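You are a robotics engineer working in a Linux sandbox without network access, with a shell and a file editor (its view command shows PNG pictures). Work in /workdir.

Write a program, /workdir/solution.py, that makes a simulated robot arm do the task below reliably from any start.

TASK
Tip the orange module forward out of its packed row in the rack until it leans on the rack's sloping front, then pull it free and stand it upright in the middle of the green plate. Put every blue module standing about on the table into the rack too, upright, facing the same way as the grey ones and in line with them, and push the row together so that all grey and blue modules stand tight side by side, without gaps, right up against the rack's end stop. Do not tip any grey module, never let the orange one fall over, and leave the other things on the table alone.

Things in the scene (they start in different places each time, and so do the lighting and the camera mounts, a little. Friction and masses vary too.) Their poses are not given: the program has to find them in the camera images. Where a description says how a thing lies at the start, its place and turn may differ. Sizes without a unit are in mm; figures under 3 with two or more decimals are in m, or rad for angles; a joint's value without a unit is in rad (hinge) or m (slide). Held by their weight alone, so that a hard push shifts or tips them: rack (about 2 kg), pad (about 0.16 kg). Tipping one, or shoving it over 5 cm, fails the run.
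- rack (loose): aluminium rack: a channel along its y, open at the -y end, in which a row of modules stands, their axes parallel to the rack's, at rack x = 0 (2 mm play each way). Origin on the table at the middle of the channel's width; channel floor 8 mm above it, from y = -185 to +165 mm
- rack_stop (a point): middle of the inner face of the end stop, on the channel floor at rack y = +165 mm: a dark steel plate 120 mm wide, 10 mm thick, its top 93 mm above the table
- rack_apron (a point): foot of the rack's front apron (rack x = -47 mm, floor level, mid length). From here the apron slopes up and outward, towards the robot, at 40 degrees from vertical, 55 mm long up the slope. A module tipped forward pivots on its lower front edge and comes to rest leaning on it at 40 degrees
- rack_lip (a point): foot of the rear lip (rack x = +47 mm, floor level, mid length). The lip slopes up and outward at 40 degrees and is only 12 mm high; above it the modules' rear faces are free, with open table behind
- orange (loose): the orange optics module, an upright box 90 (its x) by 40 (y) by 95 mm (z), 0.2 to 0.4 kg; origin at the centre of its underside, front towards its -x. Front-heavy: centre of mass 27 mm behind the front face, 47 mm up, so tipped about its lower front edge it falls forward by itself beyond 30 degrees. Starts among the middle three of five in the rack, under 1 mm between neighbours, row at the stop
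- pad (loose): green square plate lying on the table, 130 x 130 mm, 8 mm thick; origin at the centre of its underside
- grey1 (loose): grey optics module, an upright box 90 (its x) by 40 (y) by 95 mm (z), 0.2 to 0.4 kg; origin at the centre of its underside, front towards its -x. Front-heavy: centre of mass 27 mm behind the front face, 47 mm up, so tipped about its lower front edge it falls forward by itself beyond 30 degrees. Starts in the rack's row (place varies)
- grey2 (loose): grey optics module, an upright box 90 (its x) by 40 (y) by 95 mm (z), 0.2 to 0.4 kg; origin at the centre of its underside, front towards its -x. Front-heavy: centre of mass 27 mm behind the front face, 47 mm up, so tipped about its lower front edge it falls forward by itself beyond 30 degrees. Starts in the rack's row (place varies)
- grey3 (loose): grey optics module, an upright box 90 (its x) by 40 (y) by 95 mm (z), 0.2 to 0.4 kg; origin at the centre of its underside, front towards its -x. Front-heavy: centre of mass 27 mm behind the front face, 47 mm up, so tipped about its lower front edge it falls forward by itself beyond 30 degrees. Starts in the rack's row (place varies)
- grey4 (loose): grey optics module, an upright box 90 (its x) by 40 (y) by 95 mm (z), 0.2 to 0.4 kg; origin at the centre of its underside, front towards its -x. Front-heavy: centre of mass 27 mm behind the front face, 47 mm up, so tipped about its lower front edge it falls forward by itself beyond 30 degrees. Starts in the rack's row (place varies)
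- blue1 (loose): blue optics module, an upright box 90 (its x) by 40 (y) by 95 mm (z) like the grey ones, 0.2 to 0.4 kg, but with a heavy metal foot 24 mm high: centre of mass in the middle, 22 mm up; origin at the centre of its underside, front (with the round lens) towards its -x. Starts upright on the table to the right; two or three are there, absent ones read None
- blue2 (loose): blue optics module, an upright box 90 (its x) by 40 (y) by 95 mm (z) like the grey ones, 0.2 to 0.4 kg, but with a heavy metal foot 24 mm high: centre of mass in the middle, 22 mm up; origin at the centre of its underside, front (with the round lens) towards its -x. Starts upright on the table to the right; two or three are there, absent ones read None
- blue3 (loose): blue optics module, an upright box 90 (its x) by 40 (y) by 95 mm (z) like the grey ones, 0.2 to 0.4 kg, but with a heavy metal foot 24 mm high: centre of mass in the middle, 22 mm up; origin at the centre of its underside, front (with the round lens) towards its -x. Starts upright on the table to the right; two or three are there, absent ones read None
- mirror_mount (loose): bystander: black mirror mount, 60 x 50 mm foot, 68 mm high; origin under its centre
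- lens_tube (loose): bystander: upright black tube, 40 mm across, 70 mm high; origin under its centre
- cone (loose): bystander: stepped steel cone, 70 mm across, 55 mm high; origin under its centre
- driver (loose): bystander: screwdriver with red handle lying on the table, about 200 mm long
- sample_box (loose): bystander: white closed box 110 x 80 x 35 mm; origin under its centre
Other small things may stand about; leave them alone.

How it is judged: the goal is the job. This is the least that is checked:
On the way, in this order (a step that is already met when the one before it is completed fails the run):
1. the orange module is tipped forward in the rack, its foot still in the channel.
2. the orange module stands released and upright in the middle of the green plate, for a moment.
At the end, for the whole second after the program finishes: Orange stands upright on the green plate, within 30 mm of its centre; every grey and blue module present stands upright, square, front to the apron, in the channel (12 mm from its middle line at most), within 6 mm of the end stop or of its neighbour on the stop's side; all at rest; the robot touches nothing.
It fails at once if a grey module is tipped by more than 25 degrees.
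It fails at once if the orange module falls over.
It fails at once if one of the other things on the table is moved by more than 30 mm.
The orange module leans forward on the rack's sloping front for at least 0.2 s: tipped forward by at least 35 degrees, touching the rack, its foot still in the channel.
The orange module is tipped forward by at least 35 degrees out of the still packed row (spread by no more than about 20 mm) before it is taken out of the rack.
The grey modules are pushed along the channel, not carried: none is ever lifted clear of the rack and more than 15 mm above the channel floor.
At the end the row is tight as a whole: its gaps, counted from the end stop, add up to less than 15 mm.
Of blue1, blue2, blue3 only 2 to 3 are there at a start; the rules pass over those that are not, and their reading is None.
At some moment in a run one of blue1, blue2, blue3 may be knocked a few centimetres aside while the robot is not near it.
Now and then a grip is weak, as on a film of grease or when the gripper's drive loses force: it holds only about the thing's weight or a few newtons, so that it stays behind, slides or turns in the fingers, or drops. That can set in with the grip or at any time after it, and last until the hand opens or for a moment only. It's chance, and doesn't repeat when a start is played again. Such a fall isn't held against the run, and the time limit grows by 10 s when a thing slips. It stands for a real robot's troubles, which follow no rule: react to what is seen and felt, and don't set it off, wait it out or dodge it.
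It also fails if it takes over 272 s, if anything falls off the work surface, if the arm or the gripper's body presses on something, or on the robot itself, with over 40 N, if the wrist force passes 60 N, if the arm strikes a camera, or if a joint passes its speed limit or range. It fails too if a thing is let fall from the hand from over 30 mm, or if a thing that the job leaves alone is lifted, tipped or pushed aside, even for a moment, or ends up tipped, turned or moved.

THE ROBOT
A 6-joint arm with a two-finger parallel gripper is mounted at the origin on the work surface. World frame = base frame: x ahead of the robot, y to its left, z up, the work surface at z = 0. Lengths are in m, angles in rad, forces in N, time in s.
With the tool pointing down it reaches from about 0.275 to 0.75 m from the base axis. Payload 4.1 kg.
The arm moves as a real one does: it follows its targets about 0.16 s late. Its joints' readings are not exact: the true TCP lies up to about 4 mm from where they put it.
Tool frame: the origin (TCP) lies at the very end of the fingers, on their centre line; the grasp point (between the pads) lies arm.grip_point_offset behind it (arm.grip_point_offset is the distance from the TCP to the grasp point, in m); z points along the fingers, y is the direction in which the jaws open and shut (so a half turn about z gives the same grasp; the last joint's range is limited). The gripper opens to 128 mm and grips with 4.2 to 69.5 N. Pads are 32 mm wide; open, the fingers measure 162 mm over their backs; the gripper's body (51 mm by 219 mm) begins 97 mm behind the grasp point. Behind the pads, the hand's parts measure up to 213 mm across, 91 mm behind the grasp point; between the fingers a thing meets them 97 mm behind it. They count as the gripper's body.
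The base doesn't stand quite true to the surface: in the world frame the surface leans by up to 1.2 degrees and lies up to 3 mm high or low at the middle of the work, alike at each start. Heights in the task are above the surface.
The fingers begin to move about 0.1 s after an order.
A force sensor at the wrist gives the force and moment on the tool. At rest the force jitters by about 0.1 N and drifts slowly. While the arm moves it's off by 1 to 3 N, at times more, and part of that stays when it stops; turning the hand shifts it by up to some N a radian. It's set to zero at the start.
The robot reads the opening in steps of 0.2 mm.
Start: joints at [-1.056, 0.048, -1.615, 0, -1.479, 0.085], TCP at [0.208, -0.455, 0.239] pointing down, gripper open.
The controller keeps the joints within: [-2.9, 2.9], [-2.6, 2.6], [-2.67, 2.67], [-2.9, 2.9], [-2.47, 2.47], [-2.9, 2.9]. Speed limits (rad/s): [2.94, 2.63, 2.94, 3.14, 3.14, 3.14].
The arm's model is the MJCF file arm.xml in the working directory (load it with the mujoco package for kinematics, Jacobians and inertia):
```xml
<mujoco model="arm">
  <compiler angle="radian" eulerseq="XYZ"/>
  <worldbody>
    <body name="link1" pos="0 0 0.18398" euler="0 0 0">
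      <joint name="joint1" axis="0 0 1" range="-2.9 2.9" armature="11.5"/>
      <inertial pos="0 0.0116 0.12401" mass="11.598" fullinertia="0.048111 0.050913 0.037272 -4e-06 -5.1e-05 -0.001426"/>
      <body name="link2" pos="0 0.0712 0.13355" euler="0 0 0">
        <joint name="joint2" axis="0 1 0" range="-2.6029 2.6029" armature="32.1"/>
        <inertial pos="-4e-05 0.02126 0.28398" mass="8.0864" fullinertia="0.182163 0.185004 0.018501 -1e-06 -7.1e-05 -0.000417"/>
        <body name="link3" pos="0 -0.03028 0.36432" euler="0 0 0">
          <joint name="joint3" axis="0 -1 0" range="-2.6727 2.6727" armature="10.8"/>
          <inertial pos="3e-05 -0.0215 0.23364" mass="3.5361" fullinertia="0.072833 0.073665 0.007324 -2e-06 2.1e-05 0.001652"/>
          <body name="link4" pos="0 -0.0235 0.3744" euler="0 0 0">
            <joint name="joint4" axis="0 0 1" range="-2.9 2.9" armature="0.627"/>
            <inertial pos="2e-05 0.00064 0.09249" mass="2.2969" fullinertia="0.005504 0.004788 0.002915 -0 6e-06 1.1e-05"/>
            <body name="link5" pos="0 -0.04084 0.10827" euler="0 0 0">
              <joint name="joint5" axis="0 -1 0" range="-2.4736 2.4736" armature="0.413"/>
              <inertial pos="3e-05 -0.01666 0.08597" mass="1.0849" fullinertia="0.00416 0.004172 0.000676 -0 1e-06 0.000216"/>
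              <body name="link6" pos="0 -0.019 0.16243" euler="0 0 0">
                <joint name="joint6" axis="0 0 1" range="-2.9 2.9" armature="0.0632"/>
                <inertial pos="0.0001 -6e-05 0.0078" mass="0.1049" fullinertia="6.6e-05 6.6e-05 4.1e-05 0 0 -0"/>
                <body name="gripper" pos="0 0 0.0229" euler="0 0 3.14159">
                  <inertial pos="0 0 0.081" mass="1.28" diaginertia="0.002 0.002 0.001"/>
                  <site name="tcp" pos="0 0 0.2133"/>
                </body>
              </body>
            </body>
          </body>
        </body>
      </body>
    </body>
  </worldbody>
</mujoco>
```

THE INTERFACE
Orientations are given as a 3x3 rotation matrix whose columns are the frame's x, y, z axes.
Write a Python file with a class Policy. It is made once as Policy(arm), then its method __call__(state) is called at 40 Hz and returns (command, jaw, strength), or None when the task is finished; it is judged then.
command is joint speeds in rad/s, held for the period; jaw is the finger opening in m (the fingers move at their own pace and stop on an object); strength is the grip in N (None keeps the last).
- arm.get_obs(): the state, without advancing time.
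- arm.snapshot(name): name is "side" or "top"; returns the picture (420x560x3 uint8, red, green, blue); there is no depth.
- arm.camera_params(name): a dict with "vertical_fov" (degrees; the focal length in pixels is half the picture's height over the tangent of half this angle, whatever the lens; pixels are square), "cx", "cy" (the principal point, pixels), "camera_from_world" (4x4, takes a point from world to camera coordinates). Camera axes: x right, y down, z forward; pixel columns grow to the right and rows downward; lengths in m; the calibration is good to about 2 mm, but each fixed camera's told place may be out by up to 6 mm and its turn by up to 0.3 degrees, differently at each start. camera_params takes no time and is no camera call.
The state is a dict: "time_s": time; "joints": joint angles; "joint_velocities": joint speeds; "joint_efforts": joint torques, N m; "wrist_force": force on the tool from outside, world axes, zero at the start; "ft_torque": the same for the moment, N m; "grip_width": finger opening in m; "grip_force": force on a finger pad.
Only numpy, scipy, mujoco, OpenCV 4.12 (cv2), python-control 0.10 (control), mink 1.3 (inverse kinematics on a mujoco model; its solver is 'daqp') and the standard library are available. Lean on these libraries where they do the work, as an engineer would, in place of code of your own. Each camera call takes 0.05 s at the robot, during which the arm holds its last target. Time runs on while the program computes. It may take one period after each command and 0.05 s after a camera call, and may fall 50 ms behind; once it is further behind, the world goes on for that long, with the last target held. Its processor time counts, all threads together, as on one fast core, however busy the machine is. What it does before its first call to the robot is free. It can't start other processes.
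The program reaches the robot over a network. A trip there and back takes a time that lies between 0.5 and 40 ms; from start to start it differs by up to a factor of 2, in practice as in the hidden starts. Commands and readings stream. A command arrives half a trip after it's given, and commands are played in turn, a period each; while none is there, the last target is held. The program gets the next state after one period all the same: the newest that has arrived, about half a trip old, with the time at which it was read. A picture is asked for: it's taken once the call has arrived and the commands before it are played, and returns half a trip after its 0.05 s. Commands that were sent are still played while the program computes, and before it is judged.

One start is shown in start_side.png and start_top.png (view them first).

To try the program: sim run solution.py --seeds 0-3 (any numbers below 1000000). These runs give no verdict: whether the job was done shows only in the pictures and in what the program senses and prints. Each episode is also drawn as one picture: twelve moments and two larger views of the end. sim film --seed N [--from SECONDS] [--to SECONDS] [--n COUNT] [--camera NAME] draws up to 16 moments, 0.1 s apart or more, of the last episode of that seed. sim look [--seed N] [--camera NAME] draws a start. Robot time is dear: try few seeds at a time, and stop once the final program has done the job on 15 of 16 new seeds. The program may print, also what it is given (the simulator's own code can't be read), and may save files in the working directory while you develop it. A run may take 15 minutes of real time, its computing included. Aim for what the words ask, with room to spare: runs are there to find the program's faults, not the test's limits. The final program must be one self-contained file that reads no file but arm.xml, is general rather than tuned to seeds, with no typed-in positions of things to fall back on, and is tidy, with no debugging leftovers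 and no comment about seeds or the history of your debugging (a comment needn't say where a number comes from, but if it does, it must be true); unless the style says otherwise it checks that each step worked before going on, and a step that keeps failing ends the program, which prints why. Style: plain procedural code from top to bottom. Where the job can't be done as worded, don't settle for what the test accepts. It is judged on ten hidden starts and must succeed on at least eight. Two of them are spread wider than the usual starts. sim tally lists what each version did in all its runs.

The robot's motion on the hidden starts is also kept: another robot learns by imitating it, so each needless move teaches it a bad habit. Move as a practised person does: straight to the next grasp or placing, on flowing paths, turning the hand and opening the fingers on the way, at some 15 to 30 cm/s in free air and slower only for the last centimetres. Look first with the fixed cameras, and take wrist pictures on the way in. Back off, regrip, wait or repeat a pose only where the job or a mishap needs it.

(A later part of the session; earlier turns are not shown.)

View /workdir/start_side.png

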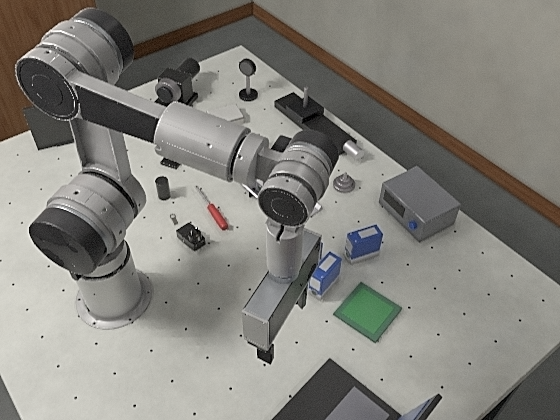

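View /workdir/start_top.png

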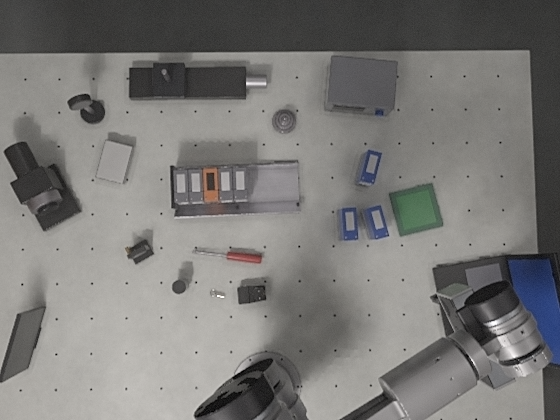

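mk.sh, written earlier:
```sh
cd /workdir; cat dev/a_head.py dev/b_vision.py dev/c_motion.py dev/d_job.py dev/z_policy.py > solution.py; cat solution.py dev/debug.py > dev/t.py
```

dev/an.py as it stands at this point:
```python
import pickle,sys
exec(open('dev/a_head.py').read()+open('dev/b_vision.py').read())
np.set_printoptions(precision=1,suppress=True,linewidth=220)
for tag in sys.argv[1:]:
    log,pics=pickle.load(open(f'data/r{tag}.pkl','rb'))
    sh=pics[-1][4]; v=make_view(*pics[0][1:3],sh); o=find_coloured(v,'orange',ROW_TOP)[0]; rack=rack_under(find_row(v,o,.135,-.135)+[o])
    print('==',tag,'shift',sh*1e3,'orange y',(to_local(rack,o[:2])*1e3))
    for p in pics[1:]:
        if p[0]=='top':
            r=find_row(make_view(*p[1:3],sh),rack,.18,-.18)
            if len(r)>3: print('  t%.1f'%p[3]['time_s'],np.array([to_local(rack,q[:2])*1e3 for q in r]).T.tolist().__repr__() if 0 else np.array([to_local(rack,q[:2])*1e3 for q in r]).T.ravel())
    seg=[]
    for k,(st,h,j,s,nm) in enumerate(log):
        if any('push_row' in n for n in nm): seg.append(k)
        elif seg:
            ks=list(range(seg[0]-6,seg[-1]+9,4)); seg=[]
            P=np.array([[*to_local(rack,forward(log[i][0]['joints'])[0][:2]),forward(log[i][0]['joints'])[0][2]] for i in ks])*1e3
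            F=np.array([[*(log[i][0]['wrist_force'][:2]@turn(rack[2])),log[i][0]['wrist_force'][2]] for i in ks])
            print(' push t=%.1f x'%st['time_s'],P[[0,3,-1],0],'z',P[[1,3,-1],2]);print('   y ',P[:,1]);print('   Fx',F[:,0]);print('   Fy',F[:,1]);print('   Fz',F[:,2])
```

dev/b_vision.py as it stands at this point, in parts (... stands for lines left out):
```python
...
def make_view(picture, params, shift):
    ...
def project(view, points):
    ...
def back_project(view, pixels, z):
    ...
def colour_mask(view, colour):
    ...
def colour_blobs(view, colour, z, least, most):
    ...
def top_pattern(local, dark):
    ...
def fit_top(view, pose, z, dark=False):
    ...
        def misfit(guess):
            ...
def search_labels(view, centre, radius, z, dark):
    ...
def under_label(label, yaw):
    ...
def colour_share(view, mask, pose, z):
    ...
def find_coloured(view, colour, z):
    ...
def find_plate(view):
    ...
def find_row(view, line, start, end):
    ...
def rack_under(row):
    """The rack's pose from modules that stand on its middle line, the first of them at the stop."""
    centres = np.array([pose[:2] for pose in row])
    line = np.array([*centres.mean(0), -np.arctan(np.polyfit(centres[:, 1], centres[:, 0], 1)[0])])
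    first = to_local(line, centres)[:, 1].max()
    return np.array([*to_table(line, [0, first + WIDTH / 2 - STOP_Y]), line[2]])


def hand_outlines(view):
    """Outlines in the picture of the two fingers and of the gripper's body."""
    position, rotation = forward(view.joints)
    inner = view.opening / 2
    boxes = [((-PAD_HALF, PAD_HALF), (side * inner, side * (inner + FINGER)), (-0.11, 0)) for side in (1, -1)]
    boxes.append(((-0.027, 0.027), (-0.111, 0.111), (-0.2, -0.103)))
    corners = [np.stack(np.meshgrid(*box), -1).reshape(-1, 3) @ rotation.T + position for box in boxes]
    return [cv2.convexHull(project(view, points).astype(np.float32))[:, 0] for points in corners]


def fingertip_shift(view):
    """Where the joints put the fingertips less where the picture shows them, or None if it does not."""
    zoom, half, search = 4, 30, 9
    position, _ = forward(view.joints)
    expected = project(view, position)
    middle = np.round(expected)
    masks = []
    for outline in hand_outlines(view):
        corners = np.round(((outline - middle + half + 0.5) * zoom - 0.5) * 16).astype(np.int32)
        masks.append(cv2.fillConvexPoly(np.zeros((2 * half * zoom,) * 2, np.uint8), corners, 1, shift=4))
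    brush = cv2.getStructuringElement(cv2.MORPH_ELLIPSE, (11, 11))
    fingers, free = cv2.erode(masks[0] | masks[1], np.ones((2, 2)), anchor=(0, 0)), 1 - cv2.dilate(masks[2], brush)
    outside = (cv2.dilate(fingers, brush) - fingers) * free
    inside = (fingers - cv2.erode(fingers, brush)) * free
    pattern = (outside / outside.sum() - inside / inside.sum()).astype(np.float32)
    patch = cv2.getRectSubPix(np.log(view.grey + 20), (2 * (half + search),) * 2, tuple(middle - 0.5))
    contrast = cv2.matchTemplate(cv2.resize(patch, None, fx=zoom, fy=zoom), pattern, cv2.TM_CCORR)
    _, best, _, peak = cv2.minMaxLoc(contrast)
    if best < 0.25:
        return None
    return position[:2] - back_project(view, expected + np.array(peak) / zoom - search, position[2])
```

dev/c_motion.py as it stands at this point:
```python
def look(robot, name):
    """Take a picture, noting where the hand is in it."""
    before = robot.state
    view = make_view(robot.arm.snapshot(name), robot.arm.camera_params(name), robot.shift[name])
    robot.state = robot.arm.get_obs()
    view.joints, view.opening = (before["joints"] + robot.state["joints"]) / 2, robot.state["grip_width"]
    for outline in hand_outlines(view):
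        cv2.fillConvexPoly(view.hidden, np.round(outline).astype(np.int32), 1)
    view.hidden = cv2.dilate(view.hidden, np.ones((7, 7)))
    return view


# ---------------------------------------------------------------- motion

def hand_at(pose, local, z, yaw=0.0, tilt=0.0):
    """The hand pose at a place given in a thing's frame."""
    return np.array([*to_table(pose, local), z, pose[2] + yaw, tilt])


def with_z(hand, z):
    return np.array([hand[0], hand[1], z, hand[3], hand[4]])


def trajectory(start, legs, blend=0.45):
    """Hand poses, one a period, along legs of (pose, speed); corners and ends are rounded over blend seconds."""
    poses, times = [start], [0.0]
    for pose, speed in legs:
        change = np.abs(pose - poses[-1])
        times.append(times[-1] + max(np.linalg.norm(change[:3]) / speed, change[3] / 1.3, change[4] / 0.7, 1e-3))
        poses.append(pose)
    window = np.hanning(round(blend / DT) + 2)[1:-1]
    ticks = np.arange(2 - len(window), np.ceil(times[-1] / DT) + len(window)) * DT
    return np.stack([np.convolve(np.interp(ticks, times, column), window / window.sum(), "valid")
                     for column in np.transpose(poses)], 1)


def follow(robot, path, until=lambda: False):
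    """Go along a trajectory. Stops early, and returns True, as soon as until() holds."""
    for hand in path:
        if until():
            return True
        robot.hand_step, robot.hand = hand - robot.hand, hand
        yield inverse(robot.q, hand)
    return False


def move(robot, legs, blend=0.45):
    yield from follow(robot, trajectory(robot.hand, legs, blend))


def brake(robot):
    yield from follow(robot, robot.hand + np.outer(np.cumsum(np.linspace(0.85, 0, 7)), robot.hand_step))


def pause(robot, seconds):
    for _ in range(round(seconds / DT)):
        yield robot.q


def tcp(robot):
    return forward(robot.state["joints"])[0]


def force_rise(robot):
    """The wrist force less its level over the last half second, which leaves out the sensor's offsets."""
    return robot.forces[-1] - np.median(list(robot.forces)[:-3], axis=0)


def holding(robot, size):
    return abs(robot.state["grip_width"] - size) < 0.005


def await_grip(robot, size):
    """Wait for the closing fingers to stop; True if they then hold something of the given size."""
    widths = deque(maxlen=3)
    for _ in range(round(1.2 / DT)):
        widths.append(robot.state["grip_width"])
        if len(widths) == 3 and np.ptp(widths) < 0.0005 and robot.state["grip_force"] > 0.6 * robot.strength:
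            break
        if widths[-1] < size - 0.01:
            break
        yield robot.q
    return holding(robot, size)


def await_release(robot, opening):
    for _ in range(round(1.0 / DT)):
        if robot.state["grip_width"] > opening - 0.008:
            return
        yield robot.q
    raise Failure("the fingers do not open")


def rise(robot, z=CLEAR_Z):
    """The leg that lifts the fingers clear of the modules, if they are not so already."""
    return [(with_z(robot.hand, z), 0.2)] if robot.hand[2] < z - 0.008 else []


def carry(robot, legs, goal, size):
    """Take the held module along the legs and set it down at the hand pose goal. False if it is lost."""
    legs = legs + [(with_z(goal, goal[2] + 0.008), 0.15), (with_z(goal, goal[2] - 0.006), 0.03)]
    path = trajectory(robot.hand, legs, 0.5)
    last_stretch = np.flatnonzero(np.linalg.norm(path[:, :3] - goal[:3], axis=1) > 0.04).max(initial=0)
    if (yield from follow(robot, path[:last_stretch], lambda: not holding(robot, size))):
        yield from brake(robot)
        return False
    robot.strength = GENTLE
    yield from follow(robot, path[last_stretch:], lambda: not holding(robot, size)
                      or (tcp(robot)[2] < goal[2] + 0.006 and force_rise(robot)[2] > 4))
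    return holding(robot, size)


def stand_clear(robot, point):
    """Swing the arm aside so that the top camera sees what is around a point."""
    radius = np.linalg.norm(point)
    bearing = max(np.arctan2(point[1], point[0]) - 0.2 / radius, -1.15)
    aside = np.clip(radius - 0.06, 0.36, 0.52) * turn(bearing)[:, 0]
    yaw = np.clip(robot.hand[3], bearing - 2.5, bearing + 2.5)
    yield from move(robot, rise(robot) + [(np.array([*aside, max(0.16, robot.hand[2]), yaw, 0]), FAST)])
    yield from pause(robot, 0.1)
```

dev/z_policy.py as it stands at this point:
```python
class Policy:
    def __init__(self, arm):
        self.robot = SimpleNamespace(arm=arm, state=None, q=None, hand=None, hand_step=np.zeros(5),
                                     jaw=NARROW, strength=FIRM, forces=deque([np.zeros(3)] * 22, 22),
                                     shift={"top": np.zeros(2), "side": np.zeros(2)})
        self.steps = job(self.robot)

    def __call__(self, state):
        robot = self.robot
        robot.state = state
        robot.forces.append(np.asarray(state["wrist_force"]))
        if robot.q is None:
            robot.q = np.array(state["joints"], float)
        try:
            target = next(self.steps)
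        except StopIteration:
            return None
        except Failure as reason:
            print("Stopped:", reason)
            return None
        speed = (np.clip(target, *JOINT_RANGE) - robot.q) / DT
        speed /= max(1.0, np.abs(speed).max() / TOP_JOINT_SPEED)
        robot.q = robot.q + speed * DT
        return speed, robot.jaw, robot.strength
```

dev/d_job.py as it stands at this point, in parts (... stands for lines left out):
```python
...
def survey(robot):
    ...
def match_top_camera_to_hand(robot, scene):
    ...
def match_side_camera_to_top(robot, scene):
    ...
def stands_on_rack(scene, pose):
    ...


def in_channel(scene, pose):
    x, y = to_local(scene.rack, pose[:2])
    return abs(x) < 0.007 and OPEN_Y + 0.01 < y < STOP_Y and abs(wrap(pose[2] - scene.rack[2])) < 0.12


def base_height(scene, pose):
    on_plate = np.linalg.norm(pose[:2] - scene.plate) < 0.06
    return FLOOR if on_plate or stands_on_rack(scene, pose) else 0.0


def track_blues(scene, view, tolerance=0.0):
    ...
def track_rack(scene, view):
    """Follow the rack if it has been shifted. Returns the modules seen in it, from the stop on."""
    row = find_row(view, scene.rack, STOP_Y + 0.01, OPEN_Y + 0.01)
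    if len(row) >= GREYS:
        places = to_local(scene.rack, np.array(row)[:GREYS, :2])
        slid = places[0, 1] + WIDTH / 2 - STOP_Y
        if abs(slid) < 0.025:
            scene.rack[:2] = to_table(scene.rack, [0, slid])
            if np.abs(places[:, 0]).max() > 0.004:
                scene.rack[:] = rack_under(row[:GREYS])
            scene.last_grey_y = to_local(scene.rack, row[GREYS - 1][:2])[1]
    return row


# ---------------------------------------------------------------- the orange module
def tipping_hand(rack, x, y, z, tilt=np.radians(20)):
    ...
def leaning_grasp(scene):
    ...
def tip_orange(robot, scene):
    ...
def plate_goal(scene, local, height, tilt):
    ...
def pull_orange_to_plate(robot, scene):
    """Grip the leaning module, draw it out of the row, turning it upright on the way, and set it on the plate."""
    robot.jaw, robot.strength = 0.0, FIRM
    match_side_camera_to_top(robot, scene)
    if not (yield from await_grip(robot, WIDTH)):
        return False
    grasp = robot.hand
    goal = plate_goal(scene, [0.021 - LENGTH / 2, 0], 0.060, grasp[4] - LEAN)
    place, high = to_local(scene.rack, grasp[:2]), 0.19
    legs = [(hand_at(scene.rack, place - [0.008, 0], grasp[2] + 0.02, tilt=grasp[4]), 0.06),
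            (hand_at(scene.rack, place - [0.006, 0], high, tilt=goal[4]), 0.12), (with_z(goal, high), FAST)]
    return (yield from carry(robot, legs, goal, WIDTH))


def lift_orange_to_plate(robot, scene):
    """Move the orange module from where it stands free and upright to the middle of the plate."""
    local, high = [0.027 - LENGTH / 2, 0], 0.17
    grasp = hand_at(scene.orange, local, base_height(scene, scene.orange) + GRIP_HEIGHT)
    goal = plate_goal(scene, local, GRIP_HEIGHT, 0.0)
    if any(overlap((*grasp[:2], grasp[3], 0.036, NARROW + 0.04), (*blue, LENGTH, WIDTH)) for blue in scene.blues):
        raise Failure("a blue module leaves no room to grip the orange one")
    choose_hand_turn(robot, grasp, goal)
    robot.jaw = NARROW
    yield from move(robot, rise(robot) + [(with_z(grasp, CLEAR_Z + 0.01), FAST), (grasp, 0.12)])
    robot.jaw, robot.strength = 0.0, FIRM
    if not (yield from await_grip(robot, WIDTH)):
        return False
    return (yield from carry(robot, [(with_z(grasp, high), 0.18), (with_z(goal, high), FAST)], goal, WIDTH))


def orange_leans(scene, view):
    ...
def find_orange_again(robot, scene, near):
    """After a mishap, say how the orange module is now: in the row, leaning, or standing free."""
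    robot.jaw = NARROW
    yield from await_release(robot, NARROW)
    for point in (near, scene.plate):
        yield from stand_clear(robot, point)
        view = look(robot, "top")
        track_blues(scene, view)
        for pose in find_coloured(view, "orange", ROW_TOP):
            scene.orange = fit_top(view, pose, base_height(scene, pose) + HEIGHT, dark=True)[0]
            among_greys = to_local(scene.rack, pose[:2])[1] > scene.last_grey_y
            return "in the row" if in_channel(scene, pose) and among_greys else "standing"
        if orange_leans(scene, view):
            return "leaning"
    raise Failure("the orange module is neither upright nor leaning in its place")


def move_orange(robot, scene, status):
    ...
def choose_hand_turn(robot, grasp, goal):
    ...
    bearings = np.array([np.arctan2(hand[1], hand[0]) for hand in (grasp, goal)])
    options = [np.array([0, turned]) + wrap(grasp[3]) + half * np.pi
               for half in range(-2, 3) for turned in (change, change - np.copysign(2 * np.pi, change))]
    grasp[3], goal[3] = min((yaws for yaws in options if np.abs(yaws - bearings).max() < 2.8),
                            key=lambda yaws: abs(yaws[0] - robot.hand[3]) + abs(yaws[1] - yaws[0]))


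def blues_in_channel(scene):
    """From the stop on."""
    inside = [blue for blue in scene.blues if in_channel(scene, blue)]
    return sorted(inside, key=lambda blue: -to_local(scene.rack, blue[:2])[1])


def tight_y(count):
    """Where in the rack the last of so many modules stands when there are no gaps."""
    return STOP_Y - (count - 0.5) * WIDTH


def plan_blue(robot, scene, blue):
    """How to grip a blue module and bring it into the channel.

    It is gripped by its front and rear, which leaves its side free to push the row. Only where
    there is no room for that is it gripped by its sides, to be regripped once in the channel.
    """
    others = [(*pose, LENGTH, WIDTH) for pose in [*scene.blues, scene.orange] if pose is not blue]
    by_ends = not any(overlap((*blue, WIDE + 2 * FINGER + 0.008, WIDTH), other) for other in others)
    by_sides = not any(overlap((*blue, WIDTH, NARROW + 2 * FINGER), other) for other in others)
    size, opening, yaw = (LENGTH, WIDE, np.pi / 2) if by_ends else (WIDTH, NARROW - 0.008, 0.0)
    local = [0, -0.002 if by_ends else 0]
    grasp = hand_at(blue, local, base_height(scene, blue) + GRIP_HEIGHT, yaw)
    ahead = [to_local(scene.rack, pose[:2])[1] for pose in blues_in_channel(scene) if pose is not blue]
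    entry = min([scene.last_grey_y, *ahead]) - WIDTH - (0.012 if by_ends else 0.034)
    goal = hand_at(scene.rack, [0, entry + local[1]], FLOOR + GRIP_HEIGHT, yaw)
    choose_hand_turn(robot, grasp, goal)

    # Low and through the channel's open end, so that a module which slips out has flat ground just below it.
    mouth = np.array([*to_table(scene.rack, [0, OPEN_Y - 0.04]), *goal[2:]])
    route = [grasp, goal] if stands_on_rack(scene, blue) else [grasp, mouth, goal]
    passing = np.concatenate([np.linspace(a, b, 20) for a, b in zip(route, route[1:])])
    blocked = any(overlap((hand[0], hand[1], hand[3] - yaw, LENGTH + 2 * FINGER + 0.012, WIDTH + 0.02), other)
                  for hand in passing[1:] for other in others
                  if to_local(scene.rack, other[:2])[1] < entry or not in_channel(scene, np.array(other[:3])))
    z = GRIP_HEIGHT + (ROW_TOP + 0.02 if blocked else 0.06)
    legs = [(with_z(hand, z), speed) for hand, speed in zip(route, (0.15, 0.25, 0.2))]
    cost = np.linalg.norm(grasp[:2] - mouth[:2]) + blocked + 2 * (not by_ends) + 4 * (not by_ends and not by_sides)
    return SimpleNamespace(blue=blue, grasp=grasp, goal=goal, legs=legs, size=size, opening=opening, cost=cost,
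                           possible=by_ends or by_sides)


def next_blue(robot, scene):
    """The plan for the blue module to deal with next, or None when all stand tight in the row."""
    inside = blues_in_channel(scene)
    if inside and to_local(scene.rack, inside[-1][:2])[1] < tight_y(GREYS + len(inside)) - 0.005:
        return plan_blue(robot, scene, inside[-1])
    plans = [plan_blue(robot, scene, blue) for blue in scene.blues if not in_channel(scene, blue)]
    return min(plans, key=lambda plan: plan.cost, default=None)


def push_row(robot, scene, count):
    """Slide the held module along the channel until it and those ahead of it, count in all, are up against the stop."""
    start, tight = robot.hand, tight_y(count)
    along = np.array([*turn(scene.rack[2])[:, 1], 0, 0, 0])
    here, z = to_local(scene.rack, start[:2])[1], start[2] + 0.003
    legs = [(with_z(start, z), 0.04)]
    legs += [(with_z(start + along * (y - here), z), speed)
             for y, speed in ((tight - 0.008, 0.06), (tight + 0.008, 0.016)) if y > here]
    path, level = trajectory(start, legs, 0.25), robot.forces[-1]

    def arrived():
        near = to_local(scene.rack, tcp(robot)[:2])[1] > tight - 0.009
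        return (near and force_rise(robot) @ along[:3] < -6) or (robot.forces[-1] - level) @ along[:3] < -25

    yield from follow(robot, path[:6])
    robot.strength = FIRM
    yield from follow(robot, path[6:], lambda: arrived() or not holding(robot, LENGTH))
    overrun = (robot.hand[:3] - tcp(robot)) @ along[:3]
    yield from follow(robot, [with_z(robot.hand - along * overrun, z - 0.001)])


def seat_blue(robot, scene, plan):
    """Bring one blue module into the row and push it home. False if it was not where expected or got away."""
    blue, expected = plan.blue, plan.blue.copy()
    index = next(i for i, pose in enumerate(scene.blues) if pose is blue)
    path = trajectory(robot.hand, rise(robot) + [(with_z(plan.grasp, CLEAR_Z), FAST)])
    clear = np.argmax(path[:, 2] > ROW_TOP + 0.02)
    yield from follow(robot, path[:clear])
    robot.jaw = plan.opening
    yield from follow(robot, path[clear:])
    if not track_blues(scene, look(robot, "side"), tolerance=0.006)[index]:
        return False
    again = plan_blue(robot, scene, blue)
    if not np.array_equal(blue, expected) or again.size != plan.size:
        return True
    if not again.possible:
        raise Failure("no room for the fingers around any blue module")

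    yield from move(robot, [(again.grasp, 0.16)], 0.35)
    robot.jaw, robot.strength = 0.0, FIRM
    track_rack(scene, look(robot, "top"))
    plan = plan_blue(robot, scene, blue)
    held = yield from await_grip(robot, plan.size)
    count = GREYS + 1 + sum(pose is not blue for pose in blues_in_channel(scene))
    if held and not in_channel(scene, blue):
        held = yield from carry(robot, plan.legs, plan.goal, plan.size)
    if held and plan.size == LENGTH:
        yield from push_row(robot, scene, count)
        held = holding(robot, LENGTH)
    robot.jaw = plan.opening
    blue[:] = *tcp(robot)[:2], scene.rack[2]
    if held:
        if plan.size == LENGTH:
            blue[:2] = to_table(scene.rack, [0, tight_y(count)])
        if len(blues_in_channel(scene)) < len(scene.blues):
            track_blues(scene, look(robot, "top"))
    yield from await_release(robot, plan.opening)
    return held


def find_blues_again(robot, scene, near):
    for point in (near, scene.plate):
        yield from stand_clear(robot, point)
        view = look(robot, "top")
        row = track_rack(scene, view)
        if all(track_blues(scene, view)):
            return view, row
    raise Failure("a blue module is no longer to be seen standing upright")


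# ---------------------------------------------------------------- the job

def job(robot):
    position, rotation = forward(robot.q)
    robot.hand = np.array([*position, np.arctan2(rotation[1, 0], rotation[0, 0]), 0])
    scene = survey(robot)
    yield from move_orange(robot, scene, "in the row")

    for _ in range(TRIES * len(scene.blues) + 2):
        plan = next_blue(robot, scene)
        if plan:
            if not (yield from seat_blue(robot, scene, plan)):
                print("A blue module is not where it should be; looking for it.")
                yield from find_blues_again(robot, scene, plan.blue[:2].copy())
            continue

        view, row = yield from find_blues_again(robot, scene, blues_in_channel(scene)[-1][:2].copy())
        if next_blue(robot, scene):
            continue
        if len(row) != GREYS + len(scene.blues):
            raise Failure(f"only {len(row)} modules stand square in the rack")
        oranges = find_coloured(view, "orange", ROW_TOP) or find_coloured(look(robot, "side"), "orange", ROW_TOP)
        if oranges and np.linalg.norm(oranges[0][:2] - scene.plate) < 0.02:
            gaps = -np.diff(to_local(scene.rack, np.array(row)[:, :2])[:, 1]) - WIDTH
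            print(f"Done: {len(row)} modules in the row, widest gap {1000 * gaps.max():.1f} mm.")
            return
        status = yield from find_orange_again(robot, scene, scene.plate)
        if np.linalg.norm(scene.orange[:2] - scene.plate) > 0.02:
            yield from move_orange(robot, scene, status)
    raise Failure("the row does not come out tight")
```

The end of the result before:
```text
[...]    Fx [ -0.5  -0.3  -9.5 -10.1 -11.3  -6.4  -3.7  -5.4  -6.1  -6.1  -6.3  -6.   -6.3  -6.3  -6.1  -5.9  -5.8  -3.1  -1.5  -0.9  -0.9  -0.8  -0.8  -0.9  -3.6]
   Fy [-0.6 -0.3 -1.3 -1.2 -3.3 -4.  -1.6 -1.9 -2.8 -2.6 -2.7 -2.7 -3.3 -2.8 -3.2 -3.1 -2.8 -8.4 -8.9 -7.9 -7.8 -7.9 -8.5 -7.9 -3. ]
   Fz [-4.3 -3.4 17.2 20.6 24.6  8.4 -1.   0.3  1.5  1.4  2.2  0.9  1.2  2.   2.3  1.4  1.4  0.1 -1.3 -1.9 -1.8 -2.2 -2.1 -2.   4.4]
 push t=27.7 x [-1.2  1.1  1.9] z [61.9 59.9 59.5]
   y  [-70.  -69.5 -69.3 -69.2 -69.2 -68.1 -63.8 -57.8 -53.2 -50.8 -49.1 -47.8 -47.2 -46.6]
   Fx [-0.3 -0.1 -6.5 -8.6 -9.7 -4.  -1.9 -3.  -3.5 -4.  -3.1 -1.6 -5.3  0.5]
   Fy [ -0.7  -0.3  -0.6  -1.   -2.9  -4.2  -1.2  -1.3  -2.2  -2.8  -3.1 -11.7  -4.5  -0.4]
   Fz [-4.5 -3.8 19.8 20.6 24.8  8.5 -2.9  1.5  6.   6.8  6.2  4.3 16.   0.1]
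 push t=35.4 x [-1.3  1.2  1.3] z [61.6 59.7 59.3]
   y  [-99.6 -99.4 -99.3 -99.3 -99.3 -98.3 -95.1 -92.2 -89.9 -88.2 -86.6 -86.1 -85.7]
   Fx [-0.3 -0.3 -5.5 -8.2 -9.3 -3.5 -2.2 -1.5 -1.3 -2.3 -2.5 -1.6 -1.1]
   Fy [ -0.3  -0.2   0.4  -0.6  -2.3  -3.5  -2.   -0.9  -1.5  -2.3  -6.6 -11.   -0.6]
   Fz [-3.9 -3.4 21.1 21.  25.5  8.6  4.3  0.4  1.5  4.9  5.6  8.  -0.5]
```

```bash
cd /workdir; python - <<'E'
import re
def sub(s,a,b,new):
    i=s.index(a); j=s.index(b,i); return s[:i]+new+s[j:]
def rep(s,a,b):
    assert a in s,a
    return s.replace(a,b)
s=open('dev/b_vision.py').read()
s=sub(s,'def hand_outlines','    boxes = [','''def hand_outlines(view, position, rotation, opening):
    """Outlines in the picture of the two fingers and of the gripper's body."""
    inner = opening / 2
''')
s=rep(s,"position, _ = forward(view.joints)","position, rotation = forward(view.joints)")
s=rep(s,"in hand_outlines(view):","in hand_outlines(view, position, rotation, view.opening):")
open('dev/b_vision.py','w').write(s)

s=open('dev/c_motion.py').read()
s=rep(s,"in hand_outlines(view):","in hand_outlines(view, *forward(view.joints), view.opening):")
s=rep(s,"    view.hidden = cv2.dilate(view.hidden, np.ones((7, 7)))\n","    view.hidden = cv2.dilate(view.hidden, np.ones((5, 5)))\n    robot.views[name] = view\n")
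s=sub(s,'def carry','zzz' if 0 else 'def stand_clear','''def carry(robot, path, size):
    """Take the held module along a trajectory. False if it is lost."""
    if (yield from follow(robot, path, lambda: not holding(robot, size))):
        yield from brake(robot)
        return False
    return True


def carry_and_set_down(robot, legs, goal, size):
    """Carry along the legs, then lower the module until it is felt to stand, near the hand pose goal."""
    legs = legs + [(with_z(goal, goal[2] + 0.008), 0.15), (with_z(goal, goal[2] - 0.005), 0.025)]
    path = trajectory(robot.hand, legs, 0.5)
    landing = np.flatnonzero(path[:, 2] > goal[2] + 0.045).max(initial=0)
    if not (yield from carry(robot, path[:landing], size)):
        return False
    robot.strength = GENTLE
    yield from follow(robot, path[landing:], lambda: not holding(robot, size)
                      or (tcp(robot)[2] < goal[2] + 0.006 and force_rise(robot)[2] > 3))
    return holding(robot, size)


''')
s=s[:s.index('def stand_clear')]+'''def stand_clear(robot, point, swing):
    """Swing the arm left of a point (right if swing is negative), so that the top camera sees what is there."""
    radius = np.linalg.norm(point)
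    bearing = max(np.arctan2(point[1], point[0]) + swing / radius, -1.15)
    aside = np.clip(radius - 0.06, 0.36, 0.52) * turn(bearing)[:, 0]
    yaw = np.clip(robot.hand[3], bearing - 2.5, bearing + 2.5)
    yield from move(robot, rise(robot) + [(np.array([*aside, max(0.16, robot.hand[2]), yaw, 0]), FAST)])
    yield from pause(robot, 0.1)


'''
open('dev/c_motion.py','w').write(s)

s=open('dev/a_head.py').read()
s=rep(s,"TRIES = 4\n","""SWINGS = (-0.22, 0.25, -0.40)                   # where to stand clear of something to see it, tried in turn
UPRIGHT_TRIM = 0.003                            # an upright hand lands this much further out than a tilted one
TRIES = 4
""")
open('dev/a_head.py','w').write(s)

s=open('dev/z_policy.py').read()
s=rep(s,"np.zeros(2)})","np.zeros(2)}, views={})")
open('dev/z_policy.py','w').write(s)

s=open('dev/d_job.py').read()
s=s.replace("carry(robot, legs, goal, WIDTH)","carry_and_set_down(robot, legs, goal, WIDTH)")
s=rep(s,"    return (yield from carry(robot, [(with_z(grasp, high), 0.18), (with_z(goal, high), FAST)], goal, WIDTH))","    legs = [(with_z(grasp, high), 0.18), (with_z(goal, high), FAST)]\n    return (yield from carry_and_set_down(robot, legs, goal, WIDTH))")
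s=rep(s,"""    for point in (near, scene.plate):
        yield from stand_clear(robot, point)
        view = look(robot, "top")
        track_blues(scene, view)
""","""    for swing in SWINGS:
        yield from stand_clear(robot, near, swing)
        view = look(robot, "top")
""")
s=rep(s,"            scene.last_grey_y = to_local(scene.rack, row[GREYS - 1][:2])[1]\n","""            scene.last_grey_y = to_local(scene.rack, row[GREYS - 1][:2])[1]
            if len(row) == GREYS + len(blues_in_channel(scene)):
                for blue, pose in zip(blues_in_channel(scene), row[GREYS:]):
                    blue[:] = pose
""")
i=s.index('def blues_in_channel');j=s.index('def tight_y');blk=s[i:j];s=s[:i]+s[j:]
s=rep(s,'def base_height',blk+'def base_height')
s=s[:s.index('def plan_blue')]+'''def plan_blue(robot, scene, blue):
    """How to grip a blue module and bring it over its place in the channel.

    It is gripped by its front and rear, which leaves its side free to push the row. Only where
    there is no room for that is it gripped by its sides, to be regripped once in the channel.
    """
    ahead = [pose for pose in blues_in_channel(scene) if pose is not blue]
    about = [pose for pose in scene.blues if pose is not blue and not in_channel(scene, pose)]
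    obstacles = [(*pose, LENGTH, WIDTH) for pose in [scene.orange, *about]]
    by_ends = not any(overlap((*blue, WIDE + 2 * FINGER + 0.008, WIDTH), other) for other in obstacles)
    by_sides = not any(overlap((*blue, WIDTH, NARROW + 2 * FINGER), other) for other in obstacles)
    size, opening, yaw = (LENGTH, WIDE, np.pi / 2) if by_ends else (WIDTH, NARROW - 0.008, 0.0)
    offset = -0.002 if by_ends else 0.0         # keeps the fingers behind the face that pushes
    row_end = min([scene.last_grey_y] + [to_local(scene.rack, pose[:2])[1] for pose in ahead])
    entry = row_end - WIDTH - (0.012 if by_ends else 0.034)
    grasp = hand_at(blue, [-UPRIGHT_TRIM, offset], base_height(scene, blue) + GRIP_HEIGHT, yaw)
    goal = hand_at(scene.rack, [-UPRIGHT_TRIM, entry + offset], FLOOR + GRIP_HEIGHT, yaw)
    choose_hand_turn(robot, grasp, goal)

    # Low and through the channel's open end, so that a module which slips out has flat ground just below it.
    mouth = np.array([*to_table(scene.rack, [0, min(OPEN_Y - 0.04, entry)]), *goal[2:]])
    route = [grasp, goal] if stands_on_rack(scene, blue) else [grasp, mouth, goal]
    passing = np.concatenate([np.linspace(a, b, 20) for a, b in zip(route, route[1:])])
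    blocked = any(overlap((*hand[:2], hand[3] - yaw, LENGTH + 2 * FINGER + 0.012, WIDTH + 0.02), other)
                  for hand in passing for other in obstacles)
    z = GRIP_HEIGHT + (ROW_TOP + 0.025 if blocked else 0.06)
    cost = np.linalg.norm(grasp[:2] - mouth[:2]) + blocked + (0 if by_ends else 2 if by_sides else np.inf)
    return SimpleNamespace(
        blue=blue, size=size, opening=opening, grasp=grasp, goal=goal, cost=cost,
        legs=[(with_z(hand, z), speed) for hand, speed in zip(route, (0.15, 0.25, 0.2))],
        slot_y=tight_y(GREYS + len(ahead) + 1), offset=offset)


def next_blue(robot, scene):
    """The plan for the blue module to deal with next, or None when all stand tight in the row."""
    inside = blues_in_channel(scene)
    if inside and to_local(scene.rack, inside[-1][:2])[1] < tight_y(GREYS + len(inside)) - 0.004:
        candidates = inside[-1:]
    else:
        candidates = [blue for blue in scene.blues if not in_channel(scene, blue)]
    plan = min((plan_blue(robot, scene, blue) for blue in candidates), key=lambda p: p.cost, default=None)
    if plan and plan.cost == np.inf:
        raise Failure("there is no room for the fingers around any blue module")
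    return plan


def watching_hand(robot, scene, plan):
    """A pose over a blue module, shifted sideways if a finger would hide its top from the side camera."""
    view = robot.views["side"]
    label = np.mgrid[-0.03:0.04:8j, -0.016:0.016:3j].reshape(2, -1).T
    pixels = project(view, at_height(to_table(plan.blue, label), HEIGHT))

    def drawback(hand):
        outlines = hand_outlines(view, hand[:3], hand_rotation(*hand[3:]), plan.opening)
        hidden = [any(cv2.pointPolygonTest(outline, tuple(pixel), True) > -3 for outline in outlines)
                  for pixel in pixels]
        way = np.linalg.norm(hand[:2] - robot.hand[:2]) + 1.5 * np.linalg.norm(hand[:2] - plan.grasp[:2])
        return max(np.mean(hidden), 0.2) + way

    return min((np.array([*to_table(plan.blue, [0, aside]), CLEAR_Z, *plan.grasp[3:]])
                for aside in np.arange(-0.045, 0.05, 0.015)), key=drawback)


def carry_and_push(robot, scene, plan):
    """Lower the held module into the channel and slide it on until the row is felt to be up against the stop."""
    across, along = at_height(turn(scene.rack[2]).T, 0.0)
    glide_z = robot.grip_z + FLOOR + 0.002
    if in_channel(scene, plan.blue):
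        legs = [(with_z(robot.hand, glide_z), 0.05)]
    else:
        legs = plan.legs + [(with_z(plan.goal, glide_z + 0.012), 0.15), (with_z(plan.goal, glide_z), 0.06)]
    start, tight = legs[-1][0], plan.slot_y + plan.offset
    here = to_local(scene.rack, start[:2])[1]
    legs += [(start + [*along * (y - here), 0, 0], speed)
             for y, speed in ((tight - 0.006, 0.06), (tight + 0.007, 0.012)) if y > here]
    path = trajectory(robot.hand, legs, 0.5)
    landing = np.flatnonzero(path[:, 2] > glide_z + 0.045).max(initial=0)
    if not (yield from carry(robot, path[:landing], LENGTH)):
        return False

    level, given = np.median(robot.forces, axis=0), np.zeros(3)
    for hand in path[landing:]:
        load, y = robot.forces[-1] - level, to_local(scene.rack, tcp(robot)[:2])[1]
        at_stop = y > tight - 0.005 and force_rise(robot) @ along < -2.5
        if at_stop or load @ along < -20 or not holding(robot, LENGTH):
            break
        robot.strength = GENTLE if hand[2] > glide_z + 0.001 else FIRM
        # Give way to the floor, the lip and the apron rather than drag the rack.
        for axis, slack in ((across, 1.5), (np.array([0, 0, 1.0]), 4.0)):
            excess = load @ axis - np.clip(load @ axis, -slack, slack)
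            given += axis * np.clip(excess * 0.0007, -0.008, 0.008) * DT
        yield from follow(robot, [hand + [*given, 0, 0]])
    overrun = (robot.hand[:3] - tcp(robot)) @ along
    yield from follow(robot, [robot.hand - [*along * overrun, 0, 0] - [0, 0, 0.002, 0, 0]])
    return holding(robot, LENGTH)


def approach_blue(robot, scene, plan):
    """Go over a blue module and see with the side camera whether it is still there."""
    path = trajectory(robot.hand, rise(robot) + [(watching_hand(robot, scene, plan), FAST)])
    clear = np.argmax(path[:, 2] > ROW_TOP + 0.02)
    yield from follow(robot, path[:clear])
    robot.jaw = plan.opening
    yield from follow(robot, path[clear:])
    shown = track_blues(scene, look(robot, "side"), tolerance=0.006)
    return any(seen and blue is plan.blue for seen, blue in zip(shown, scene.blues))


def seat_blue(robot, scene, plan):
    """Grip a blue module, bring it into the row and let go. False if it gets away."""
    blue, robot.jaw = plan.blue, plan.opening
    over = with_z(plan.grasp, plan.grasp[2] + 0.068)
    far = np.linalg.norm(over[:2] - robot.hand[:2]) > 0.06
    yield from move(robot, [(with_z(over, CLEAR_Z) if far else over, 0.16), (plan.grasp, 0.16)], 0.4)
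    robot.jaw, robot.strength = 0.0, FIRM
    track_rack(scene, look(robot, "top"))
    size, plan = plan.size, plan_blue(robot, scene, blue)
    held = (yield from await_grip(robot, size)) and size == plan.size
    robot.grip_z = tcp(robot)[2] - base_height(scene, blue)
    if held and size == LENGTH:
        held = yield from carry_and_push(robot, scene, plan)
    elif held:
        held = yield from carry_and_set_down(robot, plan.legs, plan.goal, size)
    robot.jaw = plan.opening
    blue[:] = *tcp(robot)[:2], scene.rack[2]
    if held and size == LENGTH:
        blue[:2] = to_table(scene.rack, [0, plan.slot_y])
    if held and len(blues_in_channel(scene)) < len(scene.blues):
        track_blues(scene, look(robot, "top"))
    yield from await_release(robot, plan.opening)
    return held


def find_blue_again(robot, scene, blue):
    near = blue[:2].copy()
    for swing in SWINGS:
        yield from stand_clear(robot, near, swing)
        view = look(robot, "top")
        if any(seen and pose is blue for seen, pose in zip(track_blues(scene, view), scene.blues)):
            track_rack(scene, view)
            return
    raise Failure("a blue module is no longer to be seen standing upright")


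def fill_row(robot, scene):
    """Deal with one blue module after another until, as far as is known, all stand tight in the row."""
    for _ in range(TRIES * len(scene.blues)):
        plan = next_blue(robot, scene)
        if plan is None:
            return
        if not (yield from approach_blue(robot, scene, plan)):
            print("A blue module is not where it was; looking for it.")
            yield from find_blue_again(robot, scene, plan.blue)
        plan = plan_blue(robot, scene, plan.blue)
        if plan.cost < np.inf and not (yield from seat_blue(robot, scene, plan)):
            print("A blue module got away; looking for it.")
            yield from find_blue_again(robot, scene, plan.blue)
    raise Failure("the blue modules keep getting away")


# ---------------------------------------------------------------- the job

def job(robot):
    position, rotation = forward(robot.q)
    robot.hand = np.array([*position, np.arctan2(rotation[1, 0], rotation[0, 0]), 0])
    scene = survey(robot)
    yield from move_orange(robot, scene, "in the row")

    for attempt in range(TRIES):
        yield from fill_row(robot, scene)

        yield from stand_clear(robot, blues_in_channel(scene)[-1][:2], SWINGS[0] - 0.04 * attempt)
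        view = look(robot, "top")
        track_blues(scene, view)
        row = track_rack(scene, view)
        if len(row) != GREYS + len(scene.blues) or next_blue(robot, scene):
            print("The row is not yet whole and tight.")
            continue
        oranges = find_coloured(view, "orange", ROW_TOP) or find_coloured(look(robot, "side"), "orange", ROW_TOP)
        if oranges and np.linalg.norm(oranges[0][:2] - scene.plate) < 0.02:
            gaps = -np.diff(to_local(scene.rack, np.array(row)[:, :2])[:, 1]) - WIDTH
            print(f"Done: {len(row)} modules in the row, widest gap {1000 * gaps.max():.1f} mm.")
            return
        status = yield from find_orange_again(robot, scene, scene.plate)
        if np.linalg.norm(scene.orange[:2] - scene.plate) > 0.02:
            yield from move_orange(robot, scene, status)
    raise Failure("the last look keeps showing that the job is not done")


'''
s=s.replace("robot.grip_z = tcp(robot)[2] - base_height(scene, blue)","plan.grip_z = tcp(robot)[2] - base_height(scene, blue)").replace("robot.grip_z","plan.grip_z")
open('dev/d_job.py','w').write(s)
s=open('dev/an.py').read()
s=s.replace("if any('push_row' in n for n in nm)","if any('carry_and_push' in n for n in nm) and h[2]<.075 and to_local(rack,h[:2])[1]>-.17").replace("seg[0]-6","seg[0]")
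open('dev/an.py','w').write(s)
E
cat >> dev/debug.py <<'E'
_tb=track_blues
def track_blues(scene, view, tolerance=0.0):
    old=[b.copy() for b in scene.blues]; r=_tb(scene,view,tolerance)
    for a,b in zip(old,scene.blues):
        if np.linalg.norm(a[:2]-b[:2])>.004: print('  moved',a,b,'side' if tolerance else 'top')
    return r
E
sh dev/mk.sh; sim run dev/t.py --seeds 0-3 | grep -v drawn; python dev/an.py 34288 64861 26985 12563
```

```text
seed 0: ran (36.46 s, 0.07 s of it while the program computed)
  peaks (forces smoothed over 0.04 s; joint_speed as a share of its limit): {'wrist_N': 30.88, 'joint_speed': 0.43}
  printed:
    Done: 7 modules in the row, widest gap 0.3 mm.
    log 34288
seed 1: ran (32.51 s, 0.1 s of it while the program computed)
  peaks (forces smoothed over 0.04 s; joint_speed as a share of its limit): {'wrist_N': 8.28, 'joint_speed': 0.48}
  printed:
    Done: 6 modules in the row, widest gap 0.1 mm.
    log 64861
seed 2: ran (30.15 s, 0.07 s of it while the program computed)
  peaks (forces smoothed over 0.04 s; joint_speed as a share of its limit): {'wrist_N': 11.76, 'joint_speed': 0.43}
  printed:
    Done: 6 modules in the row, widest gap 0.3 mm.
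    log 26985
seed 3: ran (36.88 s, 0.09 s of it while the program computed)
  peaks (forces smoothed over 0.04 s; joint_speed as a share of its limit): {'wrist_N': 11.86, 'joint_speed': 0.46}
  printed:
    Done: 7 modules in the row, widest gap 0.9 mm.
    log 12563
4 run
== 34288 shift [-1.4 -0.7] orange y [ 0.4 22.6]
  t7.4 [ -0.    0.    0.1   0.5 145.  104.3  63.7 -17.9]
  t15.2 [ -0.1  -0.   -0.1  -0.2 145.3 105.2  64.8 -18.2]
  t22.2 [ -0.1  -0.1   0.   -0.2  -1.  145.3 105.3  65.   25.1 -15. ]
  t29.4 [ -0.1  -0.1  -0.1  -0.1  -0.8  -0.1 145.5 105.5  65.3  25.3 -14.8 -54.9]
  t35.1 [  0.2  -0.    0.   -0.1  -0.9  -0.3  -0.8 145.9 105.9  65.7  25.8 -14.3 -54.6 -94.8]
 push t=19.1 x [-0.6 -4.  -2. ] z [83.5 66.5 62.7]
   y  [-73.8 -73.  -73.4 -72.  -68.2 -62.6 -56.4 -50.1 -44.1 -38.3 -32.5 -27.3 -23.4 -21.2 -19.9 -18.9 -18.9 -18.4]
   Fx [-0.2 -0.6 -1.4 -0.8 -0.6 -0.9 -1.1 -0.9 -0.3 -1.  -0.9 -0.9 -0.8 -0.8 -0.3  0.2 -0.9 -1. ]
   Fy [-0.1 -0.5 -1.7 -1.7 -1.7 -1.9 -2.5 -3.3 -2.8 -2.6 -2.5 -1.9 -2.2 -2.  -2.5 -7.1 -7.  -1.8]
   Fz [-4.  -4.2 -4.4 -3.9 -3.1 -3.2 -3.6 -3.2 -2.7 -2.7 -2.6 -3.6 -3.  -3.  -3.8 -4.2 -1.6 -0.4]
 push t=25.8 x [-1.1 -4.1 -1.7] z [84.  66.6 63. ]
   y  [-70.7 -69.8 -70.3 -69.2 -66.3 -63.2 -60.8 -59.4 -58.3 -57.1 -56.2 -56.2 -56. ]
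   Fx [-1.2 -0.5 -1.  -0.6 -0.5 -0.4 -0.9 -0.6 -0.7 -0.7 -0.4 -1.1 -0.7]
   Fy [-1.  -1.  -1.4 -1.9 -1.8 -2.1 -1.5 -1.5 -1.8 -1.9 -3.9 -8.  -1.5]
   Fz [-2.2 -3.7 -4.  -4.1 -3.2 -2.8 -2.9 -2.7 -2.7 -2.8 -2.8 -0.6  0.5]
 push t=33.1 x [-0.5 -3.7 -2.5] z [84.3 67.1 66.7]
   y  [-110.7 -109.7 -110.  -109.1 -107.4 -105.1 -103.2 -101.6 -100.2  -98.4  -97.8  -97.6]
   Fx [-0.2 -0.5 -0.5 -6.7 -3.6 -2.1 -1.  -0.6 -0.5  0.1 -0.2 -1.4]
   Fy [-0.4 -1.2 -1.9 -1.4 -5.1 -6.9 -5.7 -4.4 -2.9 -4.  -8.3 -1.5]
   Fz [-1.4 -3.3 -3.2 34.4 18.7 24.5 17.1  9.7  3.5 -1.1  0.5 -0.9]
== 64861 shift [ 9.5 -9. ] orange y [ 0.4 22.9]
  t7.6 [  0.    0.    0.9   1.  145.  104.5  64.1 -17.4]
  t15.7 [  0.   -0.1   0.   -0.2 145.  104.6  64.6 -17.6]
  t24.4 [  0.1  -0.2  -0.1  -0.3   1.  145.6 105.5  65.4  25.5 -14.6]
  t31.1 [  0.   -0.2  -0.1  -0.3   1.1   1.3 145.9 105.9  65.8  25.9 -14.2 -54.2]
 push t=20.4 x [-1.  -4.  -1.9] z [82.6 65.9 62.7]
   y  [-73.  -72.3 -72.5 -71.1 -67.2 -61.6 -55.4 -49.2 -43.2 -37.2 -31.5 -26.6 -23.1 -21.2 -20.  -18.8 -17.6 -16.7 -16.5 -15.9]
   Fx [-0.2 -0.4 -0.4 -0.7 -0.3 -0.5 -0.1 -0.3 -0.2 -0.5 -0.7  0.1 -0.1 -0.3 -0.4 -0.4 -0.3  0.2 -0.7 -0.4]
   Fy [ 1.   1.4  0.5  0.7  0.7  0.8  0.3  0.1  0.7  0.5  0.2  0.2  0.9  0.7  0.7  0.7  0.5 -4.5 -3.7  1.1]
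   Fz [-2.9 -3.7 -4.4 -4.3 -3.9 -3.6 -3.7 -3.4 -3.3 -3.3 -3.3 -3.7 -3.6 -3.6 -3.9 -3.5 -4.  -4.3 -2.3 -0.1]
 push t=29.1 x [-1.1 -4.1 -2.1] z [82.6 65.9 63.6]
   y  [-70.  -69.4 -69.5 -68.4 -65.7 -62.7 -60.5 -59.1 -58.  -56.8 -55.6 -54.4 -53.3 -52.8 -52.7]
   Fx [-0.9 -0.3 -0.5  0.  -0.1 -0.  -0.1 -0.  -0.2 -0.4 -0.2 -0.2  0.3  0.3 -0.7]
   Fy [ 1.6  1.2  0.5  1.2  1.5  1.2  1.   1.1  0.9  1.   1.2  1.3 -0.  -5.  -4.6]
   Fz [-3.1 -4.2 -4.5 -4.2 -4.1 -3.8 -3.8 -3.5 -3.6 -4.1 -3.7 -3.8 -3.9 -5.3 -2.3]
== 26985 shift [-4.2 -0.8] orange y [ -0.1 103.3]
  t7.6 [  0.2   0.2  -0.1   0.3 144.9  63.2  22.8 -18.1]
  t15.5 [  0.1   0.1  -0.1   0.3 145.3  62.8  22.8 -18.1]
  t23.2 [ -0.   -0.1  -0.2  -0.1   0.1 145.8 105.6  65.7  25.7 -15. ]
  t28.8 [  0.1  -0.1  -0.2  -0.1  -0.    0.8 145.8 105.7  65.8  25.6 -14.7 -54.9]
 push t=19.7 x [-1.  -3.9 -2.1] z [80.5 65.7 62.7]
   y  [-73.3 -73.1 -73.2 -71.3 -67.  -61.1 -55.1 -48.9 -42.9 -37.  -31.3 -26.3 -22.9 -21.  -19.7 -18.5 -17.7 -17.3]
   Fx [ 0.4  0.5  0.2 -0.4 -0.3 -0.6 -0.1  0.4 -0.1 -0.4 -0.  -0.4 -0.2  0.  -0.3 -0.3 -0.7 -0.4]
   Fy [ 1.3  0.6 -0.4 -0.   0.2 -2.3 -1.5 -2.1 -2.  -2.5 -2.3 -2.4 -2.1 -2.2 -2.  -2.3 -4.2  0.3]
   Fz [-3.4 -4.2 -4.8 -3.9 -4.4 -3.2 -3.4 -3.3 -3.2 -3.4 -3.3 -2.8 -3.1 -3.6 -4.2 -4.3 -2.5 -0.1]
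 push t=26.8 x [-0.7 -3.9 -1.4] z [82.6 66.3 63.1]
   y  [-70.3 -69.8 -70.1 -68.8 -65.8 -62.7 -60.3 -58.8 -57.9 -57.9 -57.4]
   Fx [ 0.2 -0.6 -0.9 -0.9 -0.4 -0.1 -0.3 -0.4 -0.6 -0.6 -0.7]
   Fy [ 0.8  0.  -0.3 -0.2 -0.1  0.1 -0.3 -0.1 -3.5 -5.4  0.4]
   Fz [-2.9 -3.  -4.4 -4.4 -3.6 -3.2 -3.5 -3.1 -2.3 -1.6 -0.5]
== 12563 shift [2.6 5.6] orange y [-0.4 23.2]
  t7.3 [ -0.   -0.    0.2   0.3 145.  104.9  63.8 -17.5]
  t15.3 [ -0.   -0.    0.1   0.2 145.2 105.1  65.5 -18.2]
  t22.8 [ -0.   -0.1   0.1   0.2   0.3 145.6 105.2  65.7  25.8 -15. ]
  t29.9 [ -0.1   0.    0.1   0.    0.4   0.7 146.1 105.5  65.8  26.2 -14.7 -54.6]
  t35.5 [ -0.1   0.    0.1   0.    0.4   0.7   0.6 146.1 105.5  65.8  26.2 -14.7 -54.6 -94.2]
 push t=19.5 x [-1.  -4.4 -1.8] z [83.8 66.3 62.6]
   y  [-73.8 -72.9 -73.2 -71.9 -68.2 -62.7 -56.5 -50.3 -44.2 -38.3 -32.5 -27.3 -23.5 -21.3 -20.  -18.9 -17.9 -17.7 -17.3]
   Fx [-0.7 -0.8 -0.6 -0.1  0.3 -0.2 -0.3  0.  -0.5 -0.6 -0.4 -0.  -0.1 -0.2 -0.4 -0.5 -0.5 -0.8 -0.3]
   Fy [ 1.3 -0.2 -0.5 -1.5 -0.4 -0.1 -0.5 -0.7 -0.4 -1.  -0.5 -0.5 -0.8 -0.9 -1.  -1.3 -3.4 -4.5 -0.2]
   Fz [-2.8 -3.7 -4.6 -4.  -3.9 -3.4 -3.8 -3.4 -3.2 -3.7 -3.4 -3.4 -3.2 -3.7 -3.2 -3.4 -4.2 -2.3 -0.3]
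 push t=26.4 x [-0.4 -4.1 -1.5] z [83.5 66.4 62.8]
   y  [-70.6 -69.8 -70.1 -68.9 -66.  -62.9 -60.7 -59.2 -58.3 -57.8 -57.7]
   Fx [ 0.3  0.1 -0.9 -0.2  0.1 -0.4 -0.1 -0.3  0.  -1.   0.1]
   Fy [ 0.4 -0.3 -0.1 -0.8 -0.5 -0.3  0.4 -0.  -2.1 -5.8 -0.4]
   Fz [-3.4 -4.2 -5.1 -4.4 -4.3 -4.1 -3.9 -4.  -3.9 -2.2  0.4]
 push t=33.5 x [-1.3 -4.3 -1.8] z [82.8 65.9 63.9]
   y  [-109.8 -109.2 -109.4 -108.2 -105.4 -102.3 -100.1  -98.7  -97.5  -97.   -97. ]
   Fx [ 0.4 -0.6 -0.7 -0.3 -0.  -0.3  0.  -0.2 -0.3 -0.6 -0.6]
   Fy [ 0.4  0.1 -0.3 -0.9 -0.5 -0.5 -0.2 -0.8 -0.6 -6.3 -3.7]
   Fz [-2.5 -3.7 -4.4 -4.  -3.4 -3.7 -3.3 -3.3 -3.5 -3.2 -1.3]
```

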